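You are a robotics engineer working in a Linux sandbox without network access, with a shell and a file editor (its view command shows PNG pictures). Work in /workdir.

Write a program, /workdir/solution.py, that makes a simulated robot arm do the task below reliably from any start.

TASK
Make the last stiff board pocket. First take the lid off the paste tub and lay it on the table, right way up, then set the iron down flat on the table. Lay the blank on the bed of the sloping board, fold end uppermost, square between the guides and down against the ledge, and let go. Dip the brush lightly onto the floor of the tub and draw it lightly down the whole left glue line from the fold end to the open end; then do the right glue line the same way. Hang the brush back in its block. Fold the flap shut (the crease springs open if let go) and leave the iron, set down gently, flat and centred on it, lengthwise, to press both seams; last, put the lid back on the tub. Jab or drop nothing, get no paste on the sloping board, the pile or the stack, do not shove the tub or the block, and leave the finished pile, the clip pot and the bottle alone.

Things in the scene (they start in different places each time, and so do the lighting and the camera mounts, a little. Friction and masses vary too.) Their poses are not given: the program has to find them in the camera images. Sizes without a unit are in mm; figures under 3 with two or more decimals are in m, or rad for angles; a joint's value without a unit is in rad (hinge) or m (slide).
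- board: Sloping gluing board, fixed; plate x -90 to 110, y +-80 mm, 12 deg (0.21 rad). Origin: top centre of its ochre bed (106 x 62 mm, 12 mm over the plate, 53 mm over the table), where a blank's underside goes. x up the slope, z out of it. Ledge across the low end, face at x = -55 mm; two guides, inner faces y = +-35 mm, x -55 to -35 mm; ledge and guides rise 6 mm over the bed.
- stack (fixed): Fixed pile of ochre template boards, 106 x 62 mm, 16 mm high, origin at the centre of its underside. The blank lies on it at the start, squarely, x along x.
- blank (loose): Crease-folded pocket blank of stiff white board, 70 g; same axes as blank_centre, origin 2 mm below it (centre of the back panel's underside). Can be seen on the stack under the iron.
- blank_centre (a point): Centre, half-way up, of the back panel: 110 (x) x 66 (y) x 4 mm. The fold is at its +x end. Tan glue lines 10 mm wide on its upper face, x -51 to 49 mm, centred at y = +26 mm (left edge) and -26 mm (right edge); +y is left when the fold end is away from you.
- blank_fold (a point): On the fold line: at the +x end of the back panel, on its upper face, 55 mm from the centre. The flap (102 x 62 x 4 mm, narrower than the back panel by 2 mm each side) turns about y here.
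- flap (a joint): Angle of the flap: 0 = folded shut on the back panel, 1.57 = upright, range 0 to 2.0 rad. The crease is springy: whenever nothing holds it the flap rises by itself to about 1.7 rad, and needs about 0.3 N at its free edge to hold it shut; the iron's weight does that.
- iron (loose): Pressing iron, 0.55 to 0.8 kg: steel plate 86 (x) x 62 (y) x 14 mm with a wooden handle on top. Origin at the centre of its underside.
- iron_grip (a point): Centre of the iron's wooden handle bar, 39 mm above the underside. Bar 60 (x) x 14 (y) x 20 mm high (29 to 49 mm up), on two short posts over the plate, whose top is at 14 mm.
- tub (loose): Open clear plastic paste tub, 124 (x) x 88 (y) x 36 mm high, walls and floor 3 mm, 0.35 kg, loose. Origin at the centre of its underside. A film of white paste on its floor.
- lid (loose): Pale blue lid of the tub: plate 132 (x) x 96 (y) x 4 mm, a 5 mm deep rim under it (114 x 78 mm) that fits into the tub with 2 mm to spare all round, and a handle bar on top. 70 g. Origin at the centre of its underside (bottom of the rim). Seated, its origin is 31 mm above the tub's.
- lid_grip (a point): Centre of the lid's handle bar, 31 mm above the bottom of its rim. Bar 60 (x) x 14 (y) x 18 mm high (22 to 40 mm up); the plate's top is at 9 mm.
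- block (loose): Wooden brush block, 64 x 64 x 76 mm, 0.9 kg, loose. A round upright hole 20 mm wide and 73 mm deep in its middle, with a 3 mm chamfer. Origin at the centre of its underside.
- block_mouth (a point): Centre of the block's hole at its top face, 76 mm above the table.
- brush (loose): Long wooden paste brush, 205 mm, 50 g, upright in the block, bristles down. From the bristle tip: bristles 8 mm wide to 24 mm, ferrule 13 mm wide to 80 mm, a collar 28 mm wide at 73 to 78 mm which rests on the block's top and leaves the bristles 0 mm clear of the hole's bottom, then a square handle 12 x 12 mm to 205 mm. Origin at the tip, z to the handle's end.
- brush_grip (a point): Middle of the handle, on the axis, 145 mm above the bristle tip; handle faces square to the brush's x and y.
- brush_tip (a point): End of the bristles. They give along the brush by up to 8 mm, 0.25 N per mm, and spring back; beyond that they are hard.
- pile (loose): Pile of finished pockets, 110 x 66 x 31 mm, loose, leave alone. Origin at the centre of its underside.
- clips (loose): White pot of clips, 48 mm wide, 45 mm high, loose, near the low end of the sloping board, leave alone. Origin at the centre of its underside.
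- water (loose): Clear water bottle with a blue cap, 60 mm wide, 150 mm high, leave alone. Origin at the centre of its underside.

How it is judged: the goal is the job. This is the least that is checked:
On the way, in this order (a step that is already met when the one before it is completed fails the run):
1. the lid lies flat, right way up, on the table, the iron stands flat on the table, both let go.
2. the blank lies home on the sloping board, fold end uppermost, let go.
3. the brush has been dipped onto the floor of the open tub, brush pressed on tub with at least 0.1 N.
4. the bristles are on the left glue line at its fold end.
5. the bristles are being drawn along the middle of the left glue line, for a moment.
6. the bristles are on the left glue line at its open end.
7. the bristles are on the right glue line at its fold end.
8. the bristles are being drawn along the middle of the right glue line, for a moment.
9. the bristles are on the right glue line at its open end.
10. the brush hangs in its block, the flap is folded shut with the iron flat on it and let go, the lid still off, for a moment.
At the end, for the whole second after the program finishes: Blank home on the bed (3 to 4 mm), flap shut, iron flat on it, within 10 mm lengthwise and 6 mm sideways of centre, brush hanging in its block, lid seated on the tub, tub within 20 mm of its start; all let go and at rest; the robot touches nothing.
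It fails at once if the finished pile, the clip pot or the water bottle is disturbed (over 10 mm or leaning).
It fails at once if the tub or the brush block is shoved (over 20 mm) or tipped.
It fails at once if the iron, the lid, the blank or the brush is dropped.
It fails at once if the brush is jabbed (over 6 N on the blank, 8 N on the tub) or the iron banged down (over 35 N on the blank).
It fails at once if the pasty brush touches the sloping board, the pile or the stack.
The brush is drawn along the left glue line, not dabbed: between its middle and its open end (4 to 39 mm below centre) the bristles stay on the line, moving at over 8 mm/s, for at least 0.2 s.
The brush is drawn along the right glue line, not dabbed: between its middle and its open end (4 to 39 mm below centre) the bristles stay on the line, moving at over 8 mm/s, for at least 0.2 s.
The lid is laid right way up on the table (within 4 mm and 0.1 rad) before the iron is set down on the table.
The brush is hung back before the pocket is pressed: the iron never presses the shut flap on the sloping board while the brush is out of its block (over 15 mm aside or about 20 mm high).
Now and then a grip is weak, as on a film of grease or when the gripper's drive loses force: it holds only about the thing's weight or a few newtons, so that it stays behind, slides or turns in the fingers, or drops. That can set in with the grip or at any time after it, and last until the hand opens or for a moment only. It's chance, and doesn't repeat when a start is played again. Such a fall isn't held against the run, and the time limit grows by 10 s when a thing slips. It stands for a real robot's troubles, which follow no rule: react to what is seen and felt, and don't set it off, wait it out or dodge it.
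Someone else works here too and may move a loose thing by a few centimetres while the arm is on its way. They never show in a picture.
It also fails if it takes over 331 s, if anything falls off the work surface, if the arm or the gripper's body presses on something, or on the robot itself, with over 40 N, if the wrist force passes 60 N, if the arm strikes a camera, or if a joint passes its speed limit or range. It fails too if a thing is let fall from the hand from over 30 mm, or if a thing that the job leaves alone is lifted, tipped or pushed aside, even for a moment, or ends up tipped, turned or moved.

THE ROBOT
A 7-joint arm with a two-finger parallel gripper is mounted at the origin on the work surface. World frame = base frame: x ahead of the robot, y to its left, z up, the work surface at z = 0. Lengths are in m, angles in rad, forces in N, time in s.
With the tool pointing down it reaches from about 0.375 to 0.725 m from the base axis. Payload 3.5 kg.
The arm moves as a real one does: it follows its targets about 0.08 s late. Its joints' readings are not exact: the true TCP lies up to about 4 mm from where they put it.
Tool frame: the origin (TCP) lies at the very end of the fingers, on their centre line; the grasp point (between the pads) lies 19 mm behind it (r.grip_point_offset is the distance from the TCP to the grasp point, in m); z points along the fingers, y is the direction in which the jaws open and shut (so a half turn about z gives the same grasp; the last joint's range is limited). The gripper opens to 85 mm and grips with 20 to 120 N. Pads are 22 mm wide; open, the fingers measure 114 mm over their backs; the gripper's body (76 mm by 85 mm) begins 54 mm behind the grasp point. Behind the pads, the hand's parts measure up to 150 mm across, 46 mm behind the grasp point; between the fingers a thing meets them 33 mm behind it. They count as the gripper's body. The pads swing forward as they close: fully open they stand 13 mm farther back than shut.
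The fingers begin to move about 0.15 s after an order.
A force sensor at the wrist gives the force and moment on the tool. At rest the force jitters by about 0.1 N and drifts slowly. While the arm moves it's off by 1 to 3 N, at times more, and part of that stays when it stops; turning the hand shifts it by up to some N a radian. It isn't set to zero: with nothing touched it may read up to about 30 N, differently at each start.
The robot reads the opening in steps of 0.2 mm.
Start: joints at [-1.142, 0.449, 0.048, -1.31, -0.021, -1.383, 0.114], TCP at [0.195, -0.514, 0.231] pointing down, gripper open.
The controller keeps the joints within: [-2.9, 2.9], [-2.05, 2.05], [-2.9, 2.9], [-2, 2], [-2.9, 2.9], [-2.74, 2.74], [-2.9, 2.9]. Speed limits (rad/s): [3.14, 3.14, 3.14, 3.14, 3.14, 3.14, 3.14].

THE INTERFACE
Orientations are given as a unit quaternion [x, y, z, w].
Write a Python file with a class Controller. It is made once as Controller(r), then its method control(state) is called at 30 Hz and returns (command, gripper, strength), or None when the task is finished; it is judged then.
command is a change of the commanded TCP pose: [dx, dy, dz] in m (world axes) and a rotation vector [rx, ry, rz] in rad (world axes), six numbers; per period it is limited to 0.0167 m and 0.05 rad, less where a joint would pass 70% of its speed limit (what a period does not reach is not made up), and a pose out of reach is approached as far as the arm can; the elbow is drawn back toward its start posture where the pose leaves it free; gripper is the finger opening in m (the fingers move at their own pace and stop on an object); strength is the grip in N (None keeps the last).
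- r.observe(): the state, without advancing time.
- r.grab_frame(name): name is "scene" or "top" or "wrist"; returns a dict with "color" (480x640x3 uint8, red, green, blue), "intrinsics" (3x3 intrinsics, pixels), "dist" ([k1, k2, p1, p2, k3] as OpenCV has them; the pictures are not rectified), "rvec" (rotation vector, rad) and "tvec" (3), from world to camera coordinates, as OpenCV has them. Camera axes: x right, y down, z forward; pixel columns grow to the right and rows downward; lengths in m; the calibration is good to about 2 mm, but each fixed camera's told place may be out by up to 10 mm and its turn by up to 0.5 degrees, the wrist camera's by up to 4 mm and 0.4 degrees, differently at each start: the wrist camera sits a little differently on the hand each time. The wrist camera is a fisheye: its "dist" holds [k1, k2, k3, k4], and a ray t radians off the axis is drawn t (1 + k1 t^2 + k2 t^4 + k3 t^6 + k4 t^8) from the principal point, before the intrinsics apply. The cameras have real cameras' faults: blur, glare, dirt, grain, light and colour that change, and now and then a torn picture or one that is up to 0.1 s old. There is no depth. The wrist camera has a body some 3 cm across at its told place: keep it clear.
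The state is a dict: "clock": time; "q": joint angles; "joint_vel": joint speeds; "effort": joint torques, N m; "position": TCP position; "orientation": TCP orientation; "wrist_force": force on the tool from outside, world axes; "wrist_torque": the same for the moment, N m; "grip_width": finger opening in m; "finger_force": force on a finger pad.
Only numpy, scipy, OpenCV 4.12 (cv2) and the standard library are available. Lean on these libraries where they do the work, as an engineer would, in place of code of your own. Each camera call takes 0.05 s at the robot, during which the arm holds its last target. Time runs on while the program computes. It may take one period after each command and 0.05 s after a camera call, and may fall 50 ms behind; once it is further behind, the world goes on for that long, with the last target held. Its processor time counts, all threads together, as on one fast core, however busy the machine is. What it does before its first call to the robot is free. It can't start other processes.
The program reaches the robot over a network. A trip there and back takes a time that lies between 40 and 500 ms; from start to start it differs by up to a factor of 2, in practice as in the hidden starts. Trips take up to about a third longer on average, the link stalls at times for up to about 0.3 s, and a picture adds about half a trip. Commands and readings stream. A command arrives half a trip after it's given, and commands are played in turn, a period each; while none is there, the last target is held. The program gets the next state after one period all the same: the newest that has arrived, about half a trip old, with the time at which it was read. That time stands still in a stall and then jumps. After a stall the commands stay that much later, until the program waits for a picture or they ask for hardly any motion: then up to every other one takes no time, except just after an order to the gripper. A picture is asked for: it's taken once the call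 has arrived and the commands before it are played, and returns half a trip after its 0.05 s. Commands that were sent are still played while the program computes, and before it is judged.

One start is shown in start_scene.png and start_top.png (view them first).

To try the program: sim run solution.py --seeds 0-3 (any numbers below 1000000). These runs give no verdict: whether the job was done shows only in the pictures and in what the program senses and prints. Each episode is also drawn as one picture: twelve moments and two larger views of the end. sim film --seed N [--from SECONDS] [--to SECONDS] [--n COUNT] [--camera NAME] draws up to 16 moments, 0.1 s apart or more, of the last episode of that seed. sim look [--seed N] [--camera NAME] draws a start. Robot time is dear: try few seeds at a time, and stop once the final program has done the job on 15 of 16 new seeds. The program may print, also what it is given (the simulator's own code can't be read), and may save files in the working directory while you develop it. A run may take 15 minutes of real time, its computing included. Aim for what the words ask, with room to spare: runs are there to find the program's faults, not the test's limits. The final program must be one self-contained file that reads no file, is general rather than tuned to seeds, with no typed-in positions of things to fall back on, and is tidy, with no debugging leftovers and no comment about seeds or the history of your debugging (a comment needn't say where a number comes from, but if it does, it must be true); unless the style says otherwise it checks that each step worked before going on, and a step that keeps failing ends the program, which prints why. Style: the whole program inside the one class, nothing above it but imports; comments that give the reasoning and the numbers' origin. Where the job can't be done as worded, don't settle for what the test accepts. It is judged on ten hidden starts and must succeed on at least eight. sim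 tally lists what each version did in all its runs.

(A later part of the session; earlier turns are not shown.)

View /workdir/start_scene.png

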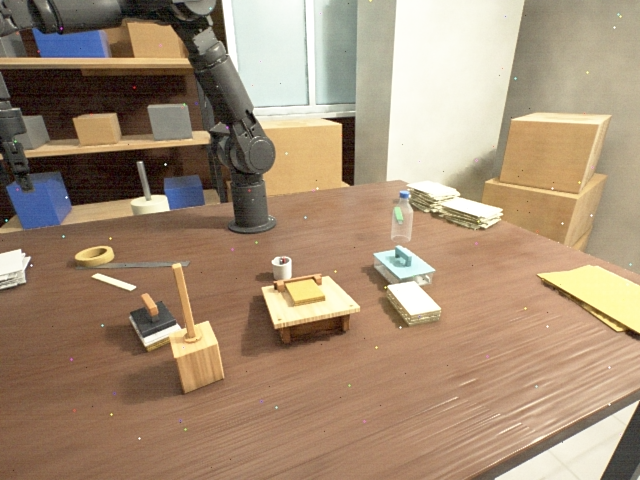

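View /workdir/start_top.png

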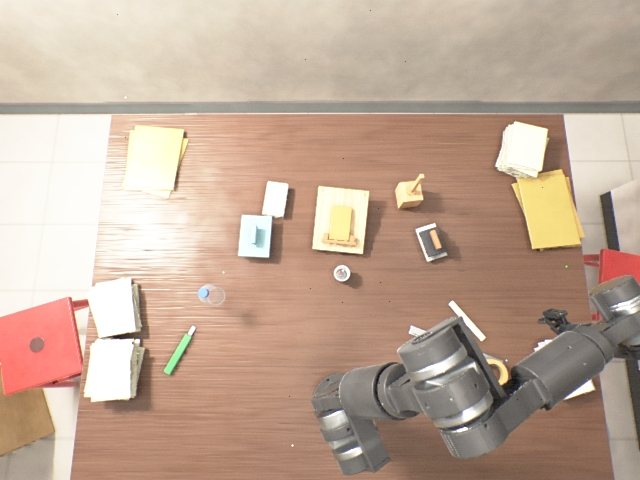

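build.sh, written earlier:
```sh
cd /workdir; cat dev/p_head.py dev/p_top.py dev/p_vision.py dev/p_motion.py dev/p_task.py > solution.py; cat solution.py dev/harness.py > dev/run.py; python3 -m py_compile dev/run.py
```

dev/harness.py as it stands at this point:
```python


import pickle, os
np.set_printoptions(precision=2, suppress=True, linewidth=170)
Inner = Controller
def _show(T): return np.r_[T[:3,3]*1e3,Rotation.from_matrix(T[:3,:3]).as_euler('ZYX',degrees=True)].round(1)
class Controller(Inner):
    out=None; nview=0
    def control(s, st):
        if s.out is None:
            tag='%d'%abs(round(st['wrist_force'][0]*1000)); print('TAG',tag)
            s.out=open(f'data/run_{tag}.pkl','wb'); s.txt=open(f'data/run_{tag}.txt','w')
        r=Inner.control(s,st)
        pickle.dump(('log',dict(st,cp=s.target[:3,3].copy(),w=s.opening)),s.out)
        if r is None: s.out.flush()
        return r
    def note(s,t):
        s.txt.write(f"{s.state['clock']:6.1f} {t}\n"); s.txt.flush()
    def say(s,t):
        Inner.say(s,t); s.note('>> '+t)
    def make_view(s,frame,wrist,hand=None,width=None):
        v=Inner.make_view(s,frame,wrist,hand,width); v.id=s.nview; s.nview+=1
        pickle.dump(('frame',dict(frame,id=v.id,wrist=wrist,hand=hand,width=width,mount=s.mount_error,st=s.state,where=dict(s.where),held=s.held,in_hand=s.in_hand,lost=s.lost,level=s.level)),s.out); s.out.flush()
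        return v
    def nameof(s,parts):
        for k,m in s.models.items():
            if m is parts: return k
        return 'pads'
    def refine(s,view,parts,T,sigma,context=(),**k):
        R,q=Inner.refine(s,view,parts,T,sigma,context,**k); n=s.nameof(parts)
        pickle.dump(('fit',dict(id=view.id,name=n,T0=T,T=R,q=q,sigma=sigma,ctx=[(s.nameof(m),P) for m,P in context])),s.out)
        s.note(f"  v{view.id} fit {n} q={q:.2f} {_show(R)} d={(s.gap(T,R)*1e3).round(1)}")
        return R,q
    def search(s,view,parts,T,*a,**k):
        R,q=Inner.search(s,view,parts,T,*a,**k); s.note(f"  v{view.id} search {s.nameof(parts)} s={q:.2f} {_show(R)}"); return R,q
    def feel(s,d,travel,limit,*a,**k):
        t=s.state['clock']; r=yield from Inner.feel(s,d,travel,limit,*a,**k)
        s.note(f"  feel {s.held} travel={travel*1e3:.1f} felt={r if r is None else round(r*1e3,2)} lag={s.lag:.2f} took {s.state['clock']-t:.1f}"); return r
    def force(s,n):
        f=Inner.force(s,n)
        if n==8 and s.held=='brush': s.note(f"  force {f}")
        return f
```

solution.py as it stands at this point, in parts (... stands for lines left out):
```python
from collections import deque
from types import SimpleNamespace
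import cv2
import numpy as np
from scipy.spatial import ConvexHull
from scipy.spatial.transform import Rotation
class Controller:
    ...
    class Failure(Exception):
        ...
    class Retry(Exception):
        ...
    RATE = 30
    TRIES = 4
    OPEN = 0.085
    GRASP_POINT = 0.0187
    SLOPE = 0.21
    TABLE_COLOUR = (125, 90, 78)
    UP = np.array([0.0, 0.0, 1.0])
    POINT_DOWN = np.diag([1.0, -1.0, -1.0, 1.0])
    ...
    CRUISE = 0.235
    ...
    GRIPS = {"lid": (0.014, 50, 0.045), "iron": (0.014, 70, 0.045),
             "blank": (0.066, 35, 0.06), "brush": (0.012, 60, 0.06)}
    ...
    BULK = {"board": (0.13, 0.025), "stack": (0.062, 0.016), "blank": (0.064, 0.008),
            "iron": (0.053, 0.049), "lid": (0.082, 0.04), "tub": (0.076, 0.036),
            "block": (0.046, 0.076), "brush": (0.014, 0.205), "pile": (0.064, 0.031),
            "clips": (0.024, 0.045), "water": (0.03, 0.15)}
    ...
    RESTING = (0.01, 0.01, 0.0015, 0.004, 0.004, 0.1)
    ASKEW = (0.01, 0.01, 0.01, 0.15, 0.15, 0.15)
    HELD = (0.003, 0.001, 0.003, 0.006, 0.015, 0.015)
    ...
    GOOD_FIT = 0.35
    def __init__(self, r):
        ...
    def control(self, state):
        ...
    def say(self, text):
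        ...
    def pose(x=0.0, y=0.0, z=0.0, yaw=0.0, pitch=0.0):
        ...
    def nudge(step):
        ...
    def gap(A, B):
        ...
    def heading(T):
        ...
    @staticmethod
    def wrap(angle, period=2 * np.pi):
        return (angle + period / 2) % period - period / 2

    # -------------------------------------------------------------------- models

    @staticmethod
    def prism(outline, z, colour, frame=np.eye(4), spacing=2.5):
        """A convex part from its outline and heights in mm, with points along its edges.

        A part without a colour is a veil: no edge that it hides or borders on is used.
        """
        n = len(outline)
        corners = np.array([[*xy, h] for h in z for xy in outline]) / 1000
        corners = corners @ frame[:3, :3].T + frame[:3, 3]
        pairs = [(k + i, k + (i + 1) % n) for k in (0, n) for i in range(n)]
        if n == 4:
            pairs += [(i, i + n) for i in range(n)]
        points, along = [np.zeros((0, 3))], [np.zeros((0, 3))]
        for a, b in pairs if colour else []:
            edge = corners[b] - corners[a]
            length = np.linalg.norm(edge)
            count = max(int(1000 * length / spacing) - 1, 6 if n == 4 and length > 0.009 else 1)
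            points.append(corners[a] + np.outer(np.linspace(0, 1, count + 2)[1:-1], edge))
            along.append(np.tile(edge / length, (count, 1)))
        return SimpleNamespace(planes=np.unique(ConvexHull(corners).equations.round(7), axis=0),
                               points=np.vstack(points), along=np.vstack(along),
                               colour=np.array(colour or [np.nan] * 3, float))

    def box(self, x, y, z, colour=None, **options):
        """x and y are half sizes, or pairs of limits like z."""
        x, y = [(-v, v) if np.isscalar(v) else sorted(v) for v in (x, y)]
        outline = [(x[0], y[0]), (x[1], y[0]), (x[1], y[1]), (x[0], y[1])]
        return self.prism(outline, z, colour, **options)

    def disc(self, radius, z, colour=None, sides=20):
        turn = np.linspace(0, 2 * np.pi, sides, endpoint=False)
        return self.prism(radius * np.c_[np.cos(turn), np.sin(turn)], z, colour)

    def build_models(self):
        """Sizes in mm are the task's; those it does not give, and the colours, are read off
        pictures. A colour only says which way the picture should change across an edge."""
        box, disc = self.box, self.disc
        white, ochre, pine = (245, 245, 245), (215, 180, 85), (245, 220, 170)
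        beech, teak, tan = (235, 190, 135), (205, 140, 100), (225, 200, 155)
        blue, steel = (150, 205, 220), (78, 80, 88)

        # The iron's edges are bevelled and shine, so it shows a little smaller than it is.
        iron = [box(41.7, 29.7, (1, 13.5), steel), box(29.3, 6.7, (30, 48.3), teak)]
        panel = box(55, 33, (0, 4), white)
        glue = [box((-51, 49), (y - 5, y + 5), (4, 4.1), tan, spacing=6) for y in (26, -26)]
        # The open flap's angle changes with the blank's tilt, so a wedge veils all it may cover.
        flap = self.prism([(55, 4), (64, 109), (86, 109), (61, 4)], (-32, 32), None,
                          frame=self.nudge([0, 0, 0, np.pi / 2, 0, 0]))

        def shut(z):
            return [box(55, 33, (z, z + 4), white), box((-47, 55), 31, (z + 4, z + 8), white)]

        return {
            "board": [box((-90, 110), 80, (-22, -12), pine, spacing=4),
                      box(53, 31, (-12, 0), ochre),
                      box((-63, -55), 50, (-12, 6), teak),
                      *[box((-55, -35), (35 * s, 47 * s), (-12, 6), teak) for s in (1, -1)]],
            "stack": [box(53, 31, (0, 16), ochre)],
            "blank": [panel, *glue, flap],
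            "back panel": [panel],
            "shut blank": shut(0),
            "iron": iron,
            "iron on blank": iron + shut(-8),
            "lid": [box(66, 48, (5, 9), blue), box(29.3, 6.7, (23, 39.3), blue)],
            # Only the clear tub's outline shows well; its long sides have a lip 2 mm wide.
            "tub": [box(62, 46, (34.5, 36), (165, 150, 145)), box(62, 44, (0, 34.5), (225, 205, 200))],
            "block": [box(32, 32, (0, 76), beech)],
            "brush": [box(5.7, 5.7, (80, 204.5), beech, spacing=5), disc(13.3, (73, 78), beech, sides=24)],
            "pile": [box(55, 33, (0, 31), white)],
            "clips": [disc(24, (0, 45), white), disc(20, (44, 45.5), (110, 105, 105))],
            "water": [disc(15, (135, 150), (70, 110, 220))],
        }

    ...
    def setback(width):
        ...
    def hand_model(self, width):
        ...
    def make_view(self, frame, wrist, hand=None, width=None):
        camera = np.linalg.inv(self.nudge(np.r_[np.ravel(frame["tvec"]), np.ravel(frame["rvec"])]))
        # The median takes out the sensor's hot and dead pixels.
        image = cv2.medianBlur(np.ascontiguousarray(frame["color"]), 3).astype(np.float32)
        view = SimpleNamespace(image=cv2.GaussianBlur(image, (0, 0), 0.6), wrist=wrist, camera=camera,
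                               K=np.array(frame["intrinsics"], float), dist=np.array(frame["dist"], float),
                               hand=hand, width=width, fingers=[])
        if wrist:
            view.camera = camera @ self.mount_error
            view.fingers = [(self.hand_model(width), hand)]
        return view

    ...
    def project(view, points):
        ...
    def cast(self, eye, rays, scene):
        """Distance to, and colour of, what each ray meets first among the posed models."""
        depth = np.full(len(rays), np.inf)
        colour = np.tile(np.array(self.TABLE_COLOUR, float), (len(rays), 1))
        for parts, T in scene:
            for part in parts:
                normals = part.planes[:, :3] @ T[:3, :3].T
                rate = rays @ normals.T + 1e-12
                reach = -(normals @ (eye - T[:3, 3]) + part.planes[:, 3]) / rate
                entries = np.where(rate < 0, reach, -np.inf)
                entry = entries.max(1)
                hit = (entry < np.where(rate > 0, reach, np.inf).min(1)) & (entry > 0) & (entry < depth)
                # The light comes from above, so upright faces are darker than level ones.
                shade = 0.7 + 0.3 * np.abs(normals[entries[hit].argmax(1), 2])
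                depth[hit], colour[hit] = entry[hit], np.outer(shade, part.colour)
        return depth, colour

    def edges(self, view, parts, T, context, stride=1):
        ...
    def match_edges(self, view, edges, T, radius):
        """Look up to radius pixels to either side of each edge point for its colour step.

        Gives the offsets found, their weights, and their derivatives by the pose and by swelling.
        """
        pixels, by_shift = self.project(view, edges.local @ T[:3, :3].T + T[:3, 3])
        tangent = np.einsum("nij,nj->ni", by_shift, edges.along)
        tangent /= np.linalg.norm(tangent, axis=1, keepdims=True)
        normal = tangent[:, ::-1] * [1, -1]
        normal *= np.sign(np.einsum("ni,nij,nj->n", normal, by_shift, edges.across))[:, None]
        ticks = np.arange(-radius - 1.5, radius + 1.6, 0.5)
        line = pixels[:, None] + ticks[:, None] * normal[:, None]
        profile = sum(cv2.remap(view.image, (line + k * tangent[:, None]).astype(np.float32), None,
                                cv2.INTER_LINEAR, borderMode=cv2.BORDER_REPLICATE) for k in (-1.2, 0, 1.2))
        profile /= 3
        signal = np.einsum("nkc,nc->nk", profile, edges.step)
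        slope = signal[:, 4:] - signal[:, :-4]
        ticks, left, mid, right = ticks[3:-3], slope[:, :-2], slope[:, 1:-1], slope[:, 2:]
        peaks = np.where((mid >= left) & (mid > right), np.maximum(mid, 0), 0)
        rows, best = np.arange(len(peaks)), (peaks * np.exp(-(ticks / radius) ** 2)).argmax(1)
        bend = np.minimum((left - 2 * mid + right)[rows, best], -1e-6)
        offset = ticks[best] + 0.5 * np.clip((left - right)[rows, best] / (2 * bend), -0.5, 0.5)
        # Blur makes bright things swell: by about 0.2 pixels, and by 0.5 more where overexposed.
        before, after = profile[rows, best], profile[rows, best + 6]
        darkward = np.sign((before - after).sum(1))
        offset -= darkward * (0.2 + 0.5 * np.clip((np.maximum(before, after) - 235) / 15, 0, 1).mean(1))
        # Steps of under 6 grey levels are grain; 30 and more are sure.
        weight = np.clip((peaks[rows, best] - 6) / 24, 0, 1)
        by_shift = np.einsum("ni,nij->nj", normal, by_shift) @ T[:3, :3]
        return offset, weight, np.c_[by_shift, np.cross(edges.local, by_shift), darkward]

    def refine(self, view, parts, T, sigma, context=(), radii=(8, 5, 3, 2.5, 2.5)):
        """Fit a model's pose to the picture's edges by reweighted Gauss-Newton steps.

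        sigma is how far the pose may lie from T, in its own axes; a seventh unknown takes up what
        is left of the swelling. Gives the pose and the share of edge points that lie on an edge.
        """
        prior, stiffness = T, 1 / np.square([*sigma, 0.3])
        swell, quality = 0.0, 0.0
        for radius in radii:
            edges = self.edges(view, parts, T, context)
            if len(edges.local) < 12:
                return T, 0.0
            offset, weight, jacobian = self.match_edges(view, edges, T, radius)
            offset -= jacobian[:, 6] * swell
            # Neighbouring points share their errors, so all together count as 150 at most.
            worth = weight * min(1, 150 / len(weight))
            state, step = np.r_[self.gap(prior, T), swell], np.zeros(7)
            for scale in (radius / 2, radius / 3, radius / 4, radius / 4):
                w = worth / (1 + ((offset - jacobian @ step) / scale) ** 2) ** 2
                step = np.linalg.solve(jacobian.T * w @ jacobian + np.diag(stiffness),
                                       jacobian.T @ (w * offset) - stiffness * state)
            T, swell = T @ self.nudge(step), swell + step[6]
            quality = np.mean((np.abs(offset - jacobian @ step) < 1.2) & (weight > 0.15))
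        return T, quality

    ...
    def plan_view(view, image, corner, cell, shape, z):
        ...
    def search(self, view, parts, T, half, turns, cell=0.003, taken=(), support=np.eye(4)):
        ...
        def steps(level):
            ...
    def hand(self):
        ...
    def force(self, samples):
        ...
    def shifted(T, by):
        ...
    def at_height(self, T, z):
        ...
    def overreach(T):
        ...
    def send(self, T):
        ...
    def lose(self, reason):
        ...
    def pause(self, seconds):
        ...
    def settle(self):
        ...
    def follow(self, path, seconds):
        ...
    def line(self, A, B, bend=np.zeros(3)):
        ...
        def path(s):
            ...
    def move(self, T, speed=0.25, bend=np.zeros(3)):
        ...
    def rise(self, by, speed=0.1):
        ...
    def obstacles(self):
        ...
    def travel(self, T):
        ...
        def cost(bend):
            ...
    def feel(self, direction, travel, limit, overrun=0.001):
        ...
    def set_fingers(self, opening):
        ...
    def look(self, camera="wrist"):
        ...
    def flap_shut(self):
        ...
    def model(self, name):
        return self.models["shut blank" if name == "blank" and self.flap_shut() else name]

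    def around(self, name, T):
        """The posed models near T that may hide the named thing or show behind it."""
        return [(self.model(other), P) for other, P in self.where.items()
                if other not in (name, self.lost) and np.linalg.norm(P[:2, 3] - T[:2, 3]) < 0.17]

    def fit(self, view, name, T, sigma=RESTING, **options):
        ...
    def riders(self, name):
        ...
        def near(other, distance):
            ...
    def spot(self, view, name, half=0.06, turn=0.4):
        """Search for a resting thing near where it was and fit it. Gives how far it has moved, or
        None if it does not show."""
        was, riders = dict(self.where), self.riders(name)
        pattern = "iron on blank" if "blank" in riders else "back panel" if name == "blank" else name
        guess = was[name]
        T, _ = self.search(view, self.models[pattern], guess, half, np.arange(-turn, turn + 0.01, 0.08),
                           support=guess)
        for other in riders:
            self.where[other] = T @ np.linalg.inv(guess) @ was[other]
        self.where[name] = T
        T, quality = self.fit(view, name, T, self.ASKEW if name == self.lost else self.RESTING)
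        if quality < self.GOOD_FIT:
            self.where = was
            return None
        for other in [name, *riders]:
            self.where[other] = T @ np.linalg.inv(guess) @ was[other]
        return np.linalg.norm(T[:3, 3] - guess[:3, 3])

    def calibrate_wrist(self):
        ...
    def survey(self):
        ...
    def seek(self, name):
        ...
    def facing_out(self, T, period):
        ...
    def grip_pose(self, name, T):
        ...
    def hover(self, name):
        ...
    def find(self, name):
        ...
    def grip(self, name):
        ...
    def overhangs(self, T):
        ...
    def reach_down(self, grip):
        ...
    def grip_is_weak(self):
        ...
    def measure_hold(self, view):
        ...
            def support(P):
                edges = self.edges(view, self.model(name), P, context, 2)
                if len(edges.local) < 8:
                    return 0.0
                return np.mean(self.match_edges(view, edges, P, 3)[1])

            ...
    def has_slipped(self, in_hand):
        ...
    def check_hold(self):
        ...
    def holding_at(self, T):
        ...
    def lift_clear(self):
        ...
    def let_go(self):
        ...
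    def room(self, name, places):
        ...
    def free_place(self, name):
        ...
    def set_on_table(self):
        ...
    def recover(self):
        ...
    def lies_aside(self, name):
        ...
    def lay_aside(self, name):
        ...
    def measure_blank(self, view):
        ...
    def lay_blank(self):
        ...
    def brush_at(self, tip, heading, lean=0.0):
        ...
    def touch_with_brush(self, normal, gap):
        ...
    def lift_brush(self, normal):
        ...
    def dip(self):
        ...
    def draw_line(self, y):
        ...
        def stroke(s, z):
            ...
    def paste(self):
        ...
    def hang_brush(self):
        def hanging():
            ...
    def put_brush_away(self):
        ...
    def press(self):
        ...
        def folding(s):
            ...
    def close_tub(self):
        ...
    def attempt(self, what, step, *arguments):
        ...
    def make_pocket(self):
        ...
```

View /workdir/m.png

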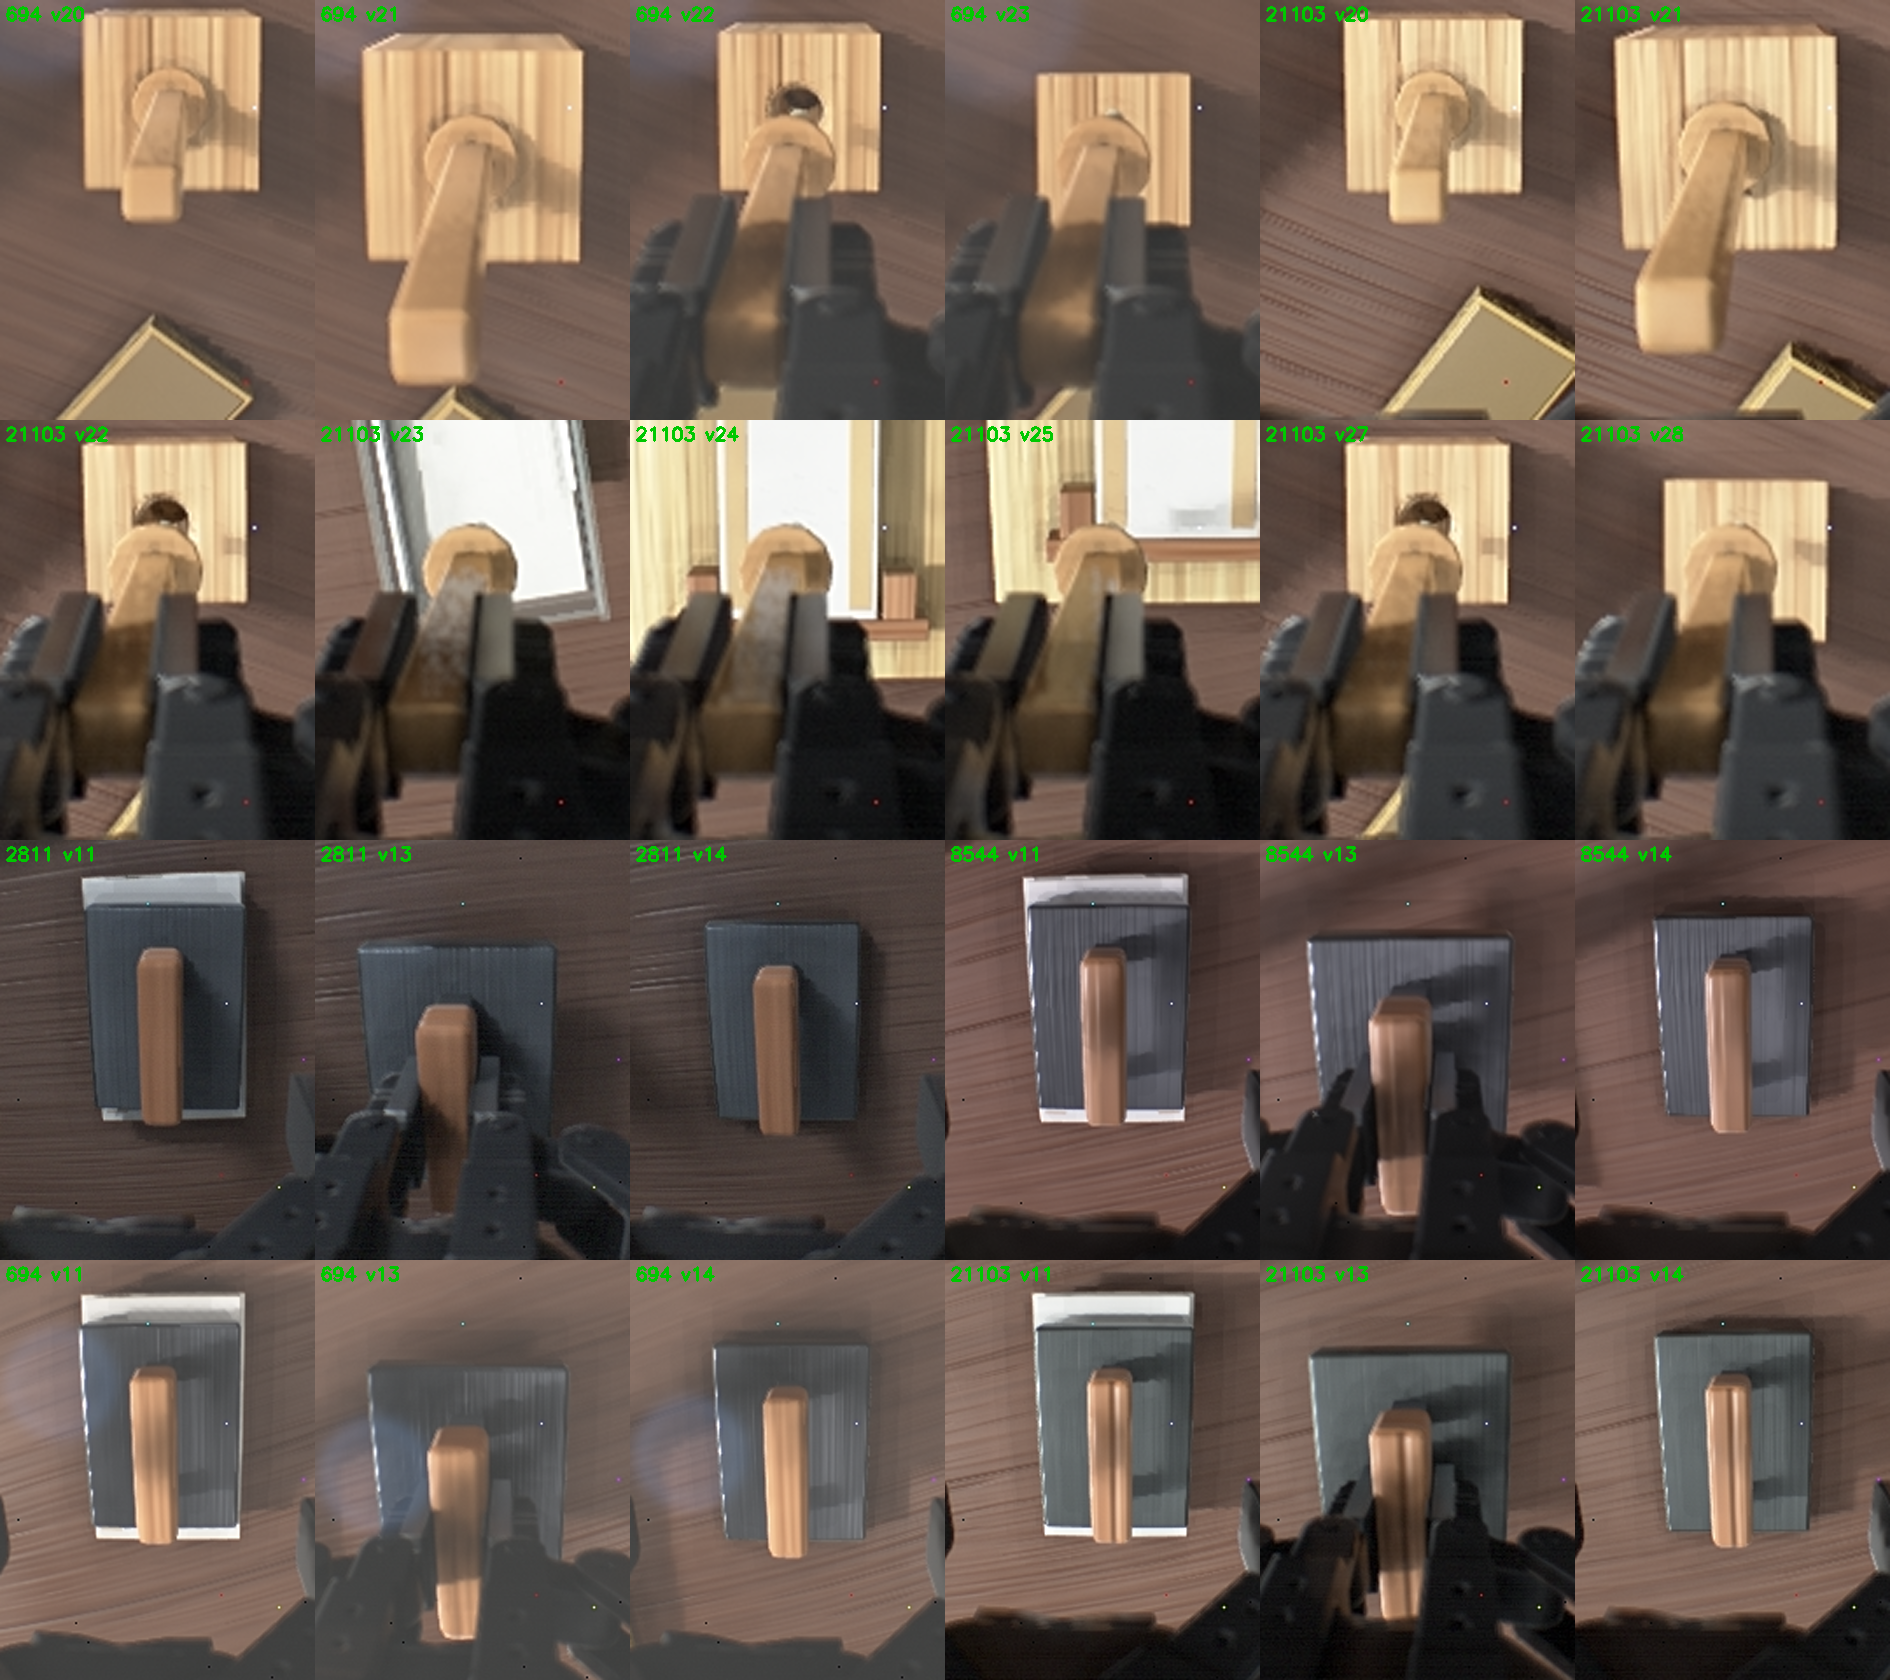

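```bash
cd /workdir; python3 - <<'E'
exec(open('dev/ed.py').read())
sub(V,'''frame=np.eye(4), spacing=2.5):''','''frame=np.eye(4), spacing=2.5, shade=0.3):''',
'''        A part without a colour is a veil: no edge that it hides or borders on is used.
''','''        A part without a colour is a veil: no edge that it hides or borders on is used. One without
        a spacing has no points. shade is how much darker upright faces are than level ones.
''',"for a, b in pairs if colour else []:","for a, b in pairs if colour and spacing else []:",
"colour=np.array(colour or [np.nan] * 3, float))","colour=np.array(colour or [np.nan] * 3, float), shade=shade)",
'''                # The light comes from above, so upright faces are darker than level ones.
                shade = 0.7 + 0.3 * np.abs(normals[entries[hit].argmax(1), 2])
                depth[hit], colour[hit] = entry[hit], np.outer(shade, part.colour)''','''                light = 1 - part.shade * (1 - np.abs(normals[entries[hit].argmax(1), 2]))
                depth[hit], colour[hit] = entry[hit], np.outer(light, part.colour)''',
'''    def disc(self, radius, z, colour=None, sides=20):''','''    def disc(self, radius, z, colour, sides=20, **options):''',
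"np.sin(turn)], z, colour)","np.sin(turn)], z, colour, **options)",
'''        blue, steel = (150, 205, 220), (78, 80, 88)
''','''        blue = (150, 205, 220)
        # The steel, and the brush's handle in the shade of the fingers, may be lighter or darker
        # than the table: only their hue is sure.
        steel, shaded_beech = (85, 96, 106), (135, 100, 40)
''',
'''        # The iron's edges are bevelled and shine, so it shows a little smaller than it is.
        iron = [box(41.7, 29.7, (1, 13.5), steel), box(29.3, 6.7, (30, 48.3), teak)]
''','''        # Rounded edges make handles and iron show a little smaller than they are, and blur their creases.
        iron = [box(42.7, 30.7, (0.5, 13.3), steel, shade=0), box(29.5, 6.8, (30, 48.3), teak, spacing=2, shade=0)]
        collar = disc(13.5, (73, 78), beech, sides=32, shade=0)
''',
'''box(29.3, 6.7, (23, 39.3), blue)]''','''box(29.5, 6.8, (23, 39.3), blue, shade=0)]''',
'''[box(62, 46, (34.5, 36), (165, 150, 145)), box(62, 44, (0, 34.5), (225, 205, 200))]''','''[box(62, 46, (34.5, 36), clear, shade=0), box(62, 44, (0, 34.5), clear, shade=0)]''',
"blue = (150, 205, 220)","blue, clear = (150, 205, 220), (170, 155, 150)",
'''disc(13.3, (73, 78), beech, sides=24)],''','''collar],
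            "held brush": [collar, box(5.7, 5.7, (78, 203), beech, spacing=None, shade=0),
                           box(5.7, 5.7, (203, 204.5), shaded_beech, spacing=0.7, shade=0)],''',
'''                               hand=hand, width=width, fingers=[])''','''                               hand=hand, fingers=[], brightness=np.clip(np.median(image[::8, ::8]), 50, 130))''',
'''        # Steps of under 6 grey levels are grain; 30 and more are sure.
        weight = np.clip((peaks[rows, best] - 6) / 24, 0, 1)''','''        # Steps of under 4 % of the picture's brightness are grain; 20 % and more are sure.
        weight = np.clip((peaks[rows, best] / view.brightness - 0.04) / 0.16, 0, 1)''',
"if len(edges.local) < 12:","if len(edges.local) < 8:")
sub(Mo,'''        return self.models["shut blank" if name == "blank" and self.flap_shut() else name]''','''        if name == "blank" and self.flap_shut():
            return self.models["shut blank"]
        if name == "brush" and self.held == "brush":
            return self.models["held brush"]
        return self.models[name]''',
'''        return [(self.model(other), P) for other, P in self.where.items()
''','''        return [(self.models["paste"] if other == "tub" and name == "brush" else self.model(other), P)
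                for other, P in self.where.items()
''')
sub(V,'''            "block": [box(32''','''            "paste": [box(59, 41, (0, 3), white)],
            "block": [box(32''')
sub('dev/harness.py',"context=(),**k):\n        R,q=Inner.refine(s,view,parts,T,sigma,context,**k)","context=(),*a,**k):\n        R,q=Inner.refine(s,view,parts,T,sigma,context,*a,**k)")
E
sh dev/build.sh; cat > dev/t10.py <<'E'
exec(open('dev/vt.py').read())
ims=[]
for tag in eval(sys.argv[1]):
    d=load(tag); seen=set()
    for x in d['fit']:
        if x['name'] in eval(sys.argv[2]) and (x['id'],x['name']) not in seen:
            seen.add((x['id'],x['name'])); f=d['frame'][x['id']]; v=mv(f); n=x['name'].split()[-1]
            if c.held: c.where[c.held]=v.hand@c.in_hand
            T0=x['T0']; sig=x['sigma']
            if n=='iron' and c.flap_shut() and not c.held:
                for y in d['fit']:
                    if y['id']==x['id'] and 'blank' in y['name']: c.where['blank']=y['T']
            s=''
            if n=='iron' and not c.held:
                T1,sc=c.search(v,M['iron on blank' if c.flap_shut() else 'iron'],c.shifted(x['T'],[.02,.02,0]),.06,np.arange(-.36,.41,.08)); s=f'search {sc:.2f} {(c.gap(x["T"],T1)[[0,1,5]]*1e3).round(0)}'
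            R,q=c.fit(v,n,T0,sig); print(tag,x['id'],n,'H' if c.held==n else ' ',f"{x['q']:.2f}->{q:.2f}",show(R),(c.gap(T0,R)*1e3).round(1),s,round(c.level*1e3,1))
            ims.append(overlay(v,[(c.model(n),R,c.around(n,R))],f['color'],(270,240),txt=f'{tag} {x["id"]} {q:.2f}',pad=10))
mont(ims[:49],7)
E
python3 dev/t10.py "(9323,2811,8544,694,21103)" "('iron',)"; cp m.png m2.png;  python3 dev/t10.py "(9323,694,21103)" "('brush',)"
```

View /workdir/m2.png

View /workdir/m.png

```text
9323 1 iron   0.67->0.62 [ 482.2 -250.4   23.6    8.2   -0.    -0. ] [ 1.7 -3.6 -0.4 -0.6 -0.4 23.6] search 0.65 [-1. -1. 40.] -2.0
9323 10 iron   0.62->0.67 [ 488.  -250.7   22.7    7.3   -0.1   -0.1] [  1.8  -1.4  -1.1  -0.8  -0.8 -28.8] search 0.47 [ -1.  -1. -40.] -2.0
9323 11 iron H 0.70->0.87 [ 487.8 -250.8  137.1    8.1   -0.2    0.2] [ 0.1  0.1 -2.9  3.4 -2.9 -2.1]  -2.0
9323 12 iron H 0.60->0.76 [ 533.7 -380.1   26.6    8.1    0.6    0.2] [-0.5  0.8 -3.2  4.1  9.3  0.3]  -2.0
9323 13 iron   0.46->0.53 [ 535.9 -378.8   -0.4    7.1   -0.1   -0.1] [ -2.4  -1.3  -0.9  -0.9  -0.2 -19.1] search 0.36 [  2.  -1. -40.] -2.0
9323 28 iron   0.54->0.62 [ 535.3 -378.8   -1.3    6.9   -0.1   -0. ] [ -0.   -0.   -0.9  -0.6  -0.1 -93.2] search 0.37 [ -1.  -1. -40.] -2.0
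9323 29 iron H 0.69->0.79 [ 534.4 -378.5   26.9    7.7   -0.1    0.4] [-0.7  0.2 -2.2  4.  -1.8 -2.2]  -2.0
9323 30 iron H 0.77->0.89 [576.  -20.1 179.7 -11.4 -12.5  -0.3] [ -0.8  -0.9  -4.9 -10.1 -13.1   7. ]  -2.0
9323 31 iron H 0.88->0.87 [549.7 -12.9  64.8 -11.5 -10.5  -0.3] [ -2.6  -0.4  -4.2 -11.5  20.7   3.5]  -2.0
2811 1 iron   0.86->0.97 [ 482.1 -294.5   23.2   -5.8    0.1    0. ] [-0.3 -3.3 -0.8  0.   1.3 -1.7] search 0.58 [-1. -1. 40.] 0.0
2811 11 iron   0.58->0.83 [ 488.6 -297.7   21.9   -6.1    0.     0. ] [-0.  -2.2 -0.6  0.2  0.6 -2.8] search 0.36 [ -1.   2. -40.] -1.5
2811 12 iron   0.56->0.89 [ 489.2 -298.    23.3   -6.3    0.     0.1] [-0.5 -0.  -1.3  2.4 -0.6 -3. ] search 0.35 [ -1.   2. 120.] -1.5
2811 13 iron H 0.44->0.67 [ 488.4 -440.6   27.1   -6.1   -0.    -0. ] [-1.   0.1 -1.8  0.6 -0.6  2.9]  -1.5
2811 14 iron   0.33->0.41 [ 489.8 -439.4    0.3   -9.1   -0.1   -0. ] [-3.2  0.3 -0.4 -0.3  0.1 28.4] search 0.35 [-1. -1. 40.] -1.5
2811 15 iron   0.34->0.83 [ 490.  -438.8   -1.9   -6.2    0.    -0. ] [  6.1  -1.8  -0.4  -0.4   0.4 -90.9] search 0.33 [ 5. -0. 40.] -1.5
8544 1 iron   0.96->0.99 [ 493.6 -295.2   22.5  -15.1   -0.    -0. ] [  3.   -2.7  -1.5  -0.6  -0.2 -44.3] search 0.64 [-1.  2. 40.] 0.0
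8544 11 iron   0.61->0.58 [ 498.1 -295.    21.7  -14.7   -0.     0. ] [ 1.4 -4.5 -0.5  0.2 -0.2  3.5] search 0.32 [  -1.    2. -120.] -1.8
8544 12 iron   0.64->0.78 [ 497.6 -295.5   21.5  -15.3   -0.    -0.1] [ 0.1 -0.2 -0.4 -0.7 -0.1 -5.6] search 0.30 [  -1.    2. -120.] -1.8
8544 13 iron H 0.75->0.88 [ 504.  -435.2   27.3  -15.1    0.4   -0.3] [-0.6  0.4 -1.2 -3.8  7.   0.5]  -1.8
8544 14 iron   0.34->0.46 [ 505.1 -433.6   -3.1  -17.4   -0.1   -0. ] [ -3.4  -1.6  -1.1  -0.1   0.3 -41.7] search 0.32 [-1. -1. 40.] -1.8
8544 15 iron   0.43->0.82 [ 505.9 -433.1   -2.7  -15.4    0.    -0. ] [ 3.9 -0.  -0.9 -0.1  0.3 -6.7] search 0.35 [-1. -1. 40.] -1.8
694 1 iron   0.77->0.91 [ 467.4 -267.3   22.8  -18.2   -0.    -0. ] [  1.5  -2.3  -1.2  -0.6  -0.7 -17.5] search 0.63 [-1. -1. 40.] 0.0
694 11 iron   0.77->0.92 [ 474.2 -266.6   20.7  -18.5    0.    -0.1] [ 1.   0.1 -0.8 -1.3  0.1  6.4] search 0.41 [-2.  2. 40.] -2.5
694 12 iron   0.84->0.75 [ 473.2 -266.1   21.7  -18.7    0.1   -0.2] [-2.   0.7 -1.  -1.3  0.1 -2.1] search 0.41 [-2.  2. 40.] -2.5
694 13 iron H 0.60->0.66 [ 503.9 -405.5   25.7  -18.7   -0.    -0.2] [-0.6  0.  -2.  -2.1 -0.  -0.5]  -2.5
694 14 iron   0.61->0.37 [ 505.4 -403.9   -1.8  -21.8   -0.1   -0. ] [ -0.1   1.1  -0.6   0.1   0.1 -56.2] search 0.38 [  2.  -0. -40.] -2.5
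21103 1 iron   0.84->0.96 [ 500.6 -270.4   21.6  -13.2   -0.    -0. ] [ -1.   -4.4  -2.4  -0.3  -0.1 -31. ] search 0.69 [-1.  2. 40.] 0.0
21103 11 iron   0.65->0.73 [ 501.5 -271.7   18.1  -14.6   -0.    -0.1] [-1.9  0.1 -3.4 -0.9 -0.3 56.6] search 0.34 [   1.    2. -120.] -2.5
21103 12 iron   0.68->0.83 [ 501.2 -273.    20.4  -13.6    0.    -0. ] [-0.9 -1.2  0.2 -1.3  0.7  9.2] search 0.33 [  0.  33. -40.] -2.5
21103 13 iron H 0.78->0.79 [ 469.9 -410.6   26.1  -13.9    0.1   -0.1] [ 0.5  0.1 -1.7 -1.2  0.7  3.7]  -2.5
21103 14 iron   0.46->0.62 [ 469.6 -409.    -5.2  -14.6   -0.1   -0. ] [-3.8  1.  -1.5 -0.8 -0.4 -8.9] search 0.39 [-1. -1. 40.] -2.5
9323 18 brush   0.60->0.79 [ 629.8 -209.9    4.7   14.4    0.5    0.1] [  0.3  -1.4  -0.2   1.7  -5.1 -32. ]  -2.0
9323 19 brush H 0.48->0.36 [ 629.7 -210.4   96.5    5.4    0.2    0.4] [-0.9 -0.4  0.4  0.5 -6.9  0.8]  -2.0
9323 20 brush H 0.42->0.48 [499.9 294.3  56.7 -11.8  -0.1  -0.1] [ 1.   0.4 -0.6 -0.6 -3.4  0.2]  -2.0
9323 21 brush H 0.54->0.40 [545.9 -11.5  91.1 -11.7  -9.   -0.1] [ 1.3  0.8  0.2 -1.3 -8.6  0.9]  -2.0
9323 22 brush H 0.53->0.50 [597.9   5.4  87.6 -11.8 -16.2  -0.3] [ 0.9  1.3 -0.5 -6.4 -1.6  0.7]  -2.0
9323 23 brush H 0.43->0.60 [514.6  22.8  49.2 -11.6  -5.    0. ] [ 1.   0.   0.2  0.  -7.1  1.5]  -2.0
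9323 24 brush H 0.62->0.39 [586.3 -46.6  85.8 -11.7 -15.9  -0.2] [ 0.2  0.5 -0.8 -2.8  2.   2.1]  -2.0
9323 25 brush H 0.50->0.40 [504.3 -27.7  48.5 -11.6  -5.1  -0. ] [ 1.1  0.4  0.2 -1.  -7.7  1.1]  -2.0
9323 26 brush H 0.47->0.11 [ 630.2 -209.    95.4    5.3    0.4    0.3] [ 0.1  0.6  0.1 -1.2 -3.7  0.1]  -2.0
694 20 brush   0.46->0.35 [ 642.9 -222.6    0.1   20.7    0.1   -0. ] [ 0.2 -0.5 -0.  -0.8 -0.3  2.5]  -2.5
694 21 brush   0.51->0.55 [ 642.8 -223.8    0.    20.6    0.2   -0.3] [-0.4 -1.3 -0.  -2.2  1.2 -6.6]  -2.5
694 22 brush H 0.39->0.29 [ 641.7 -222.4   88.6   21.    -0.    -0.2] [-1.1  0.2  0.5 -0.5 -2.4 -0.1]  -2.5
694 23 brush H 0.61->0.28 [ 644.  -221.8   88.4   20.5    0.4    0.1] [ 1.2 -0.  -0.3  0.   6.   0. ]  -2.5
694 24 brush H 0.63->0.33 [ 644.  -221.2   88.1   20.7    0.7   -0. ] [ 1.2 -0.  -0.3 -0.   6.  -0.1]  -2.5
694 25 brush H 0.55->0.31 [ 644.2 -221.3   87.6   20.7    0.9   -0. ] [ 1.2  0.  -0.2  0.   6.   0. ]  -2.5
21103 20 brush   0.52->0.55 [ 645.7 -200.1    0.2   20.5   -0.1    0.2] [  0.7  -1.1  -0.2   3.9  -2.6 -13.9]  -2.5
21103 21 brush   0.45->0.53 [ 646.7 -200.7    0.1   20.5   -0.     0.2] [ 0.8 -0.9 -0.1  0.1  0.3 -0.8]  -2.5
21103 22 brush H 0.48->0.58 [ 644.9 -200.4   88.8   20.6   -0.2    0.2] [-0.4  0.   0.1  0.  -1.9  0.5]  -2.5
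21103 23 brush H 0.37->0.77 [474.2 267.3  56.  -10.1  -0.3  -0. ] [ 0.8 -0.5  0.1  1.5 -6.4  0.2]  -2.5
21103 24 brush H 0.63->0.84 [541.    4.4  82.  -10.1  -8.9   0. ] [ 0.9 -0.1  0.6  0.5 -6.   0.2]  -2.5
21103 25 brush H 0.48->0.70 [512.   36.8  63.7 -10.2  -4.8   0.1] [ 0.2 -0.2  0.2  0.5 -2.8 -0. ]  -2.5
21103 26 brush H 0.48->0.66 [502.8 -14.6  62.7 -10.3  -4.7   0. ] [ 0.3 -0.2 -0.6  0.4 -1.5 -0. ]  -2.5
21103 27 brush H 0.40->0.69 [ 644.5 -199.4   88.3   21.3   -0.    -0. ] [-0.4 -0.   0.1  0.  -1.6  0.5]  -2.5
21103 28 brush H 0.52->0.46 [ 643.1 -199.8   88.5   21.4   -0.2    0. ] [-1.5 -0.   0.4  0.  -7.5  0.1]  -2.5
21103 29 brush H 0.59->0.21 [ 644.  -199.3   89.4   21.4    0.2   -0.1] [-0.7  0.   0.3  0.  -3.8  0.1]  -2.5
21103 30 brush H 0.59->0.21 [ 644.1 -199.4   89.6   21.2    0.3   -0.1] [-0.8 -0.   0.3  0.  -3.9  0.2]  -2.5
21103 31 brush H 0.61->0.23 [ 644.3 -198.9   89.7   20.7    0.5   -0.1] [-0.8  0.   0.3  0.  -3.9  0.1]  -2.5
```

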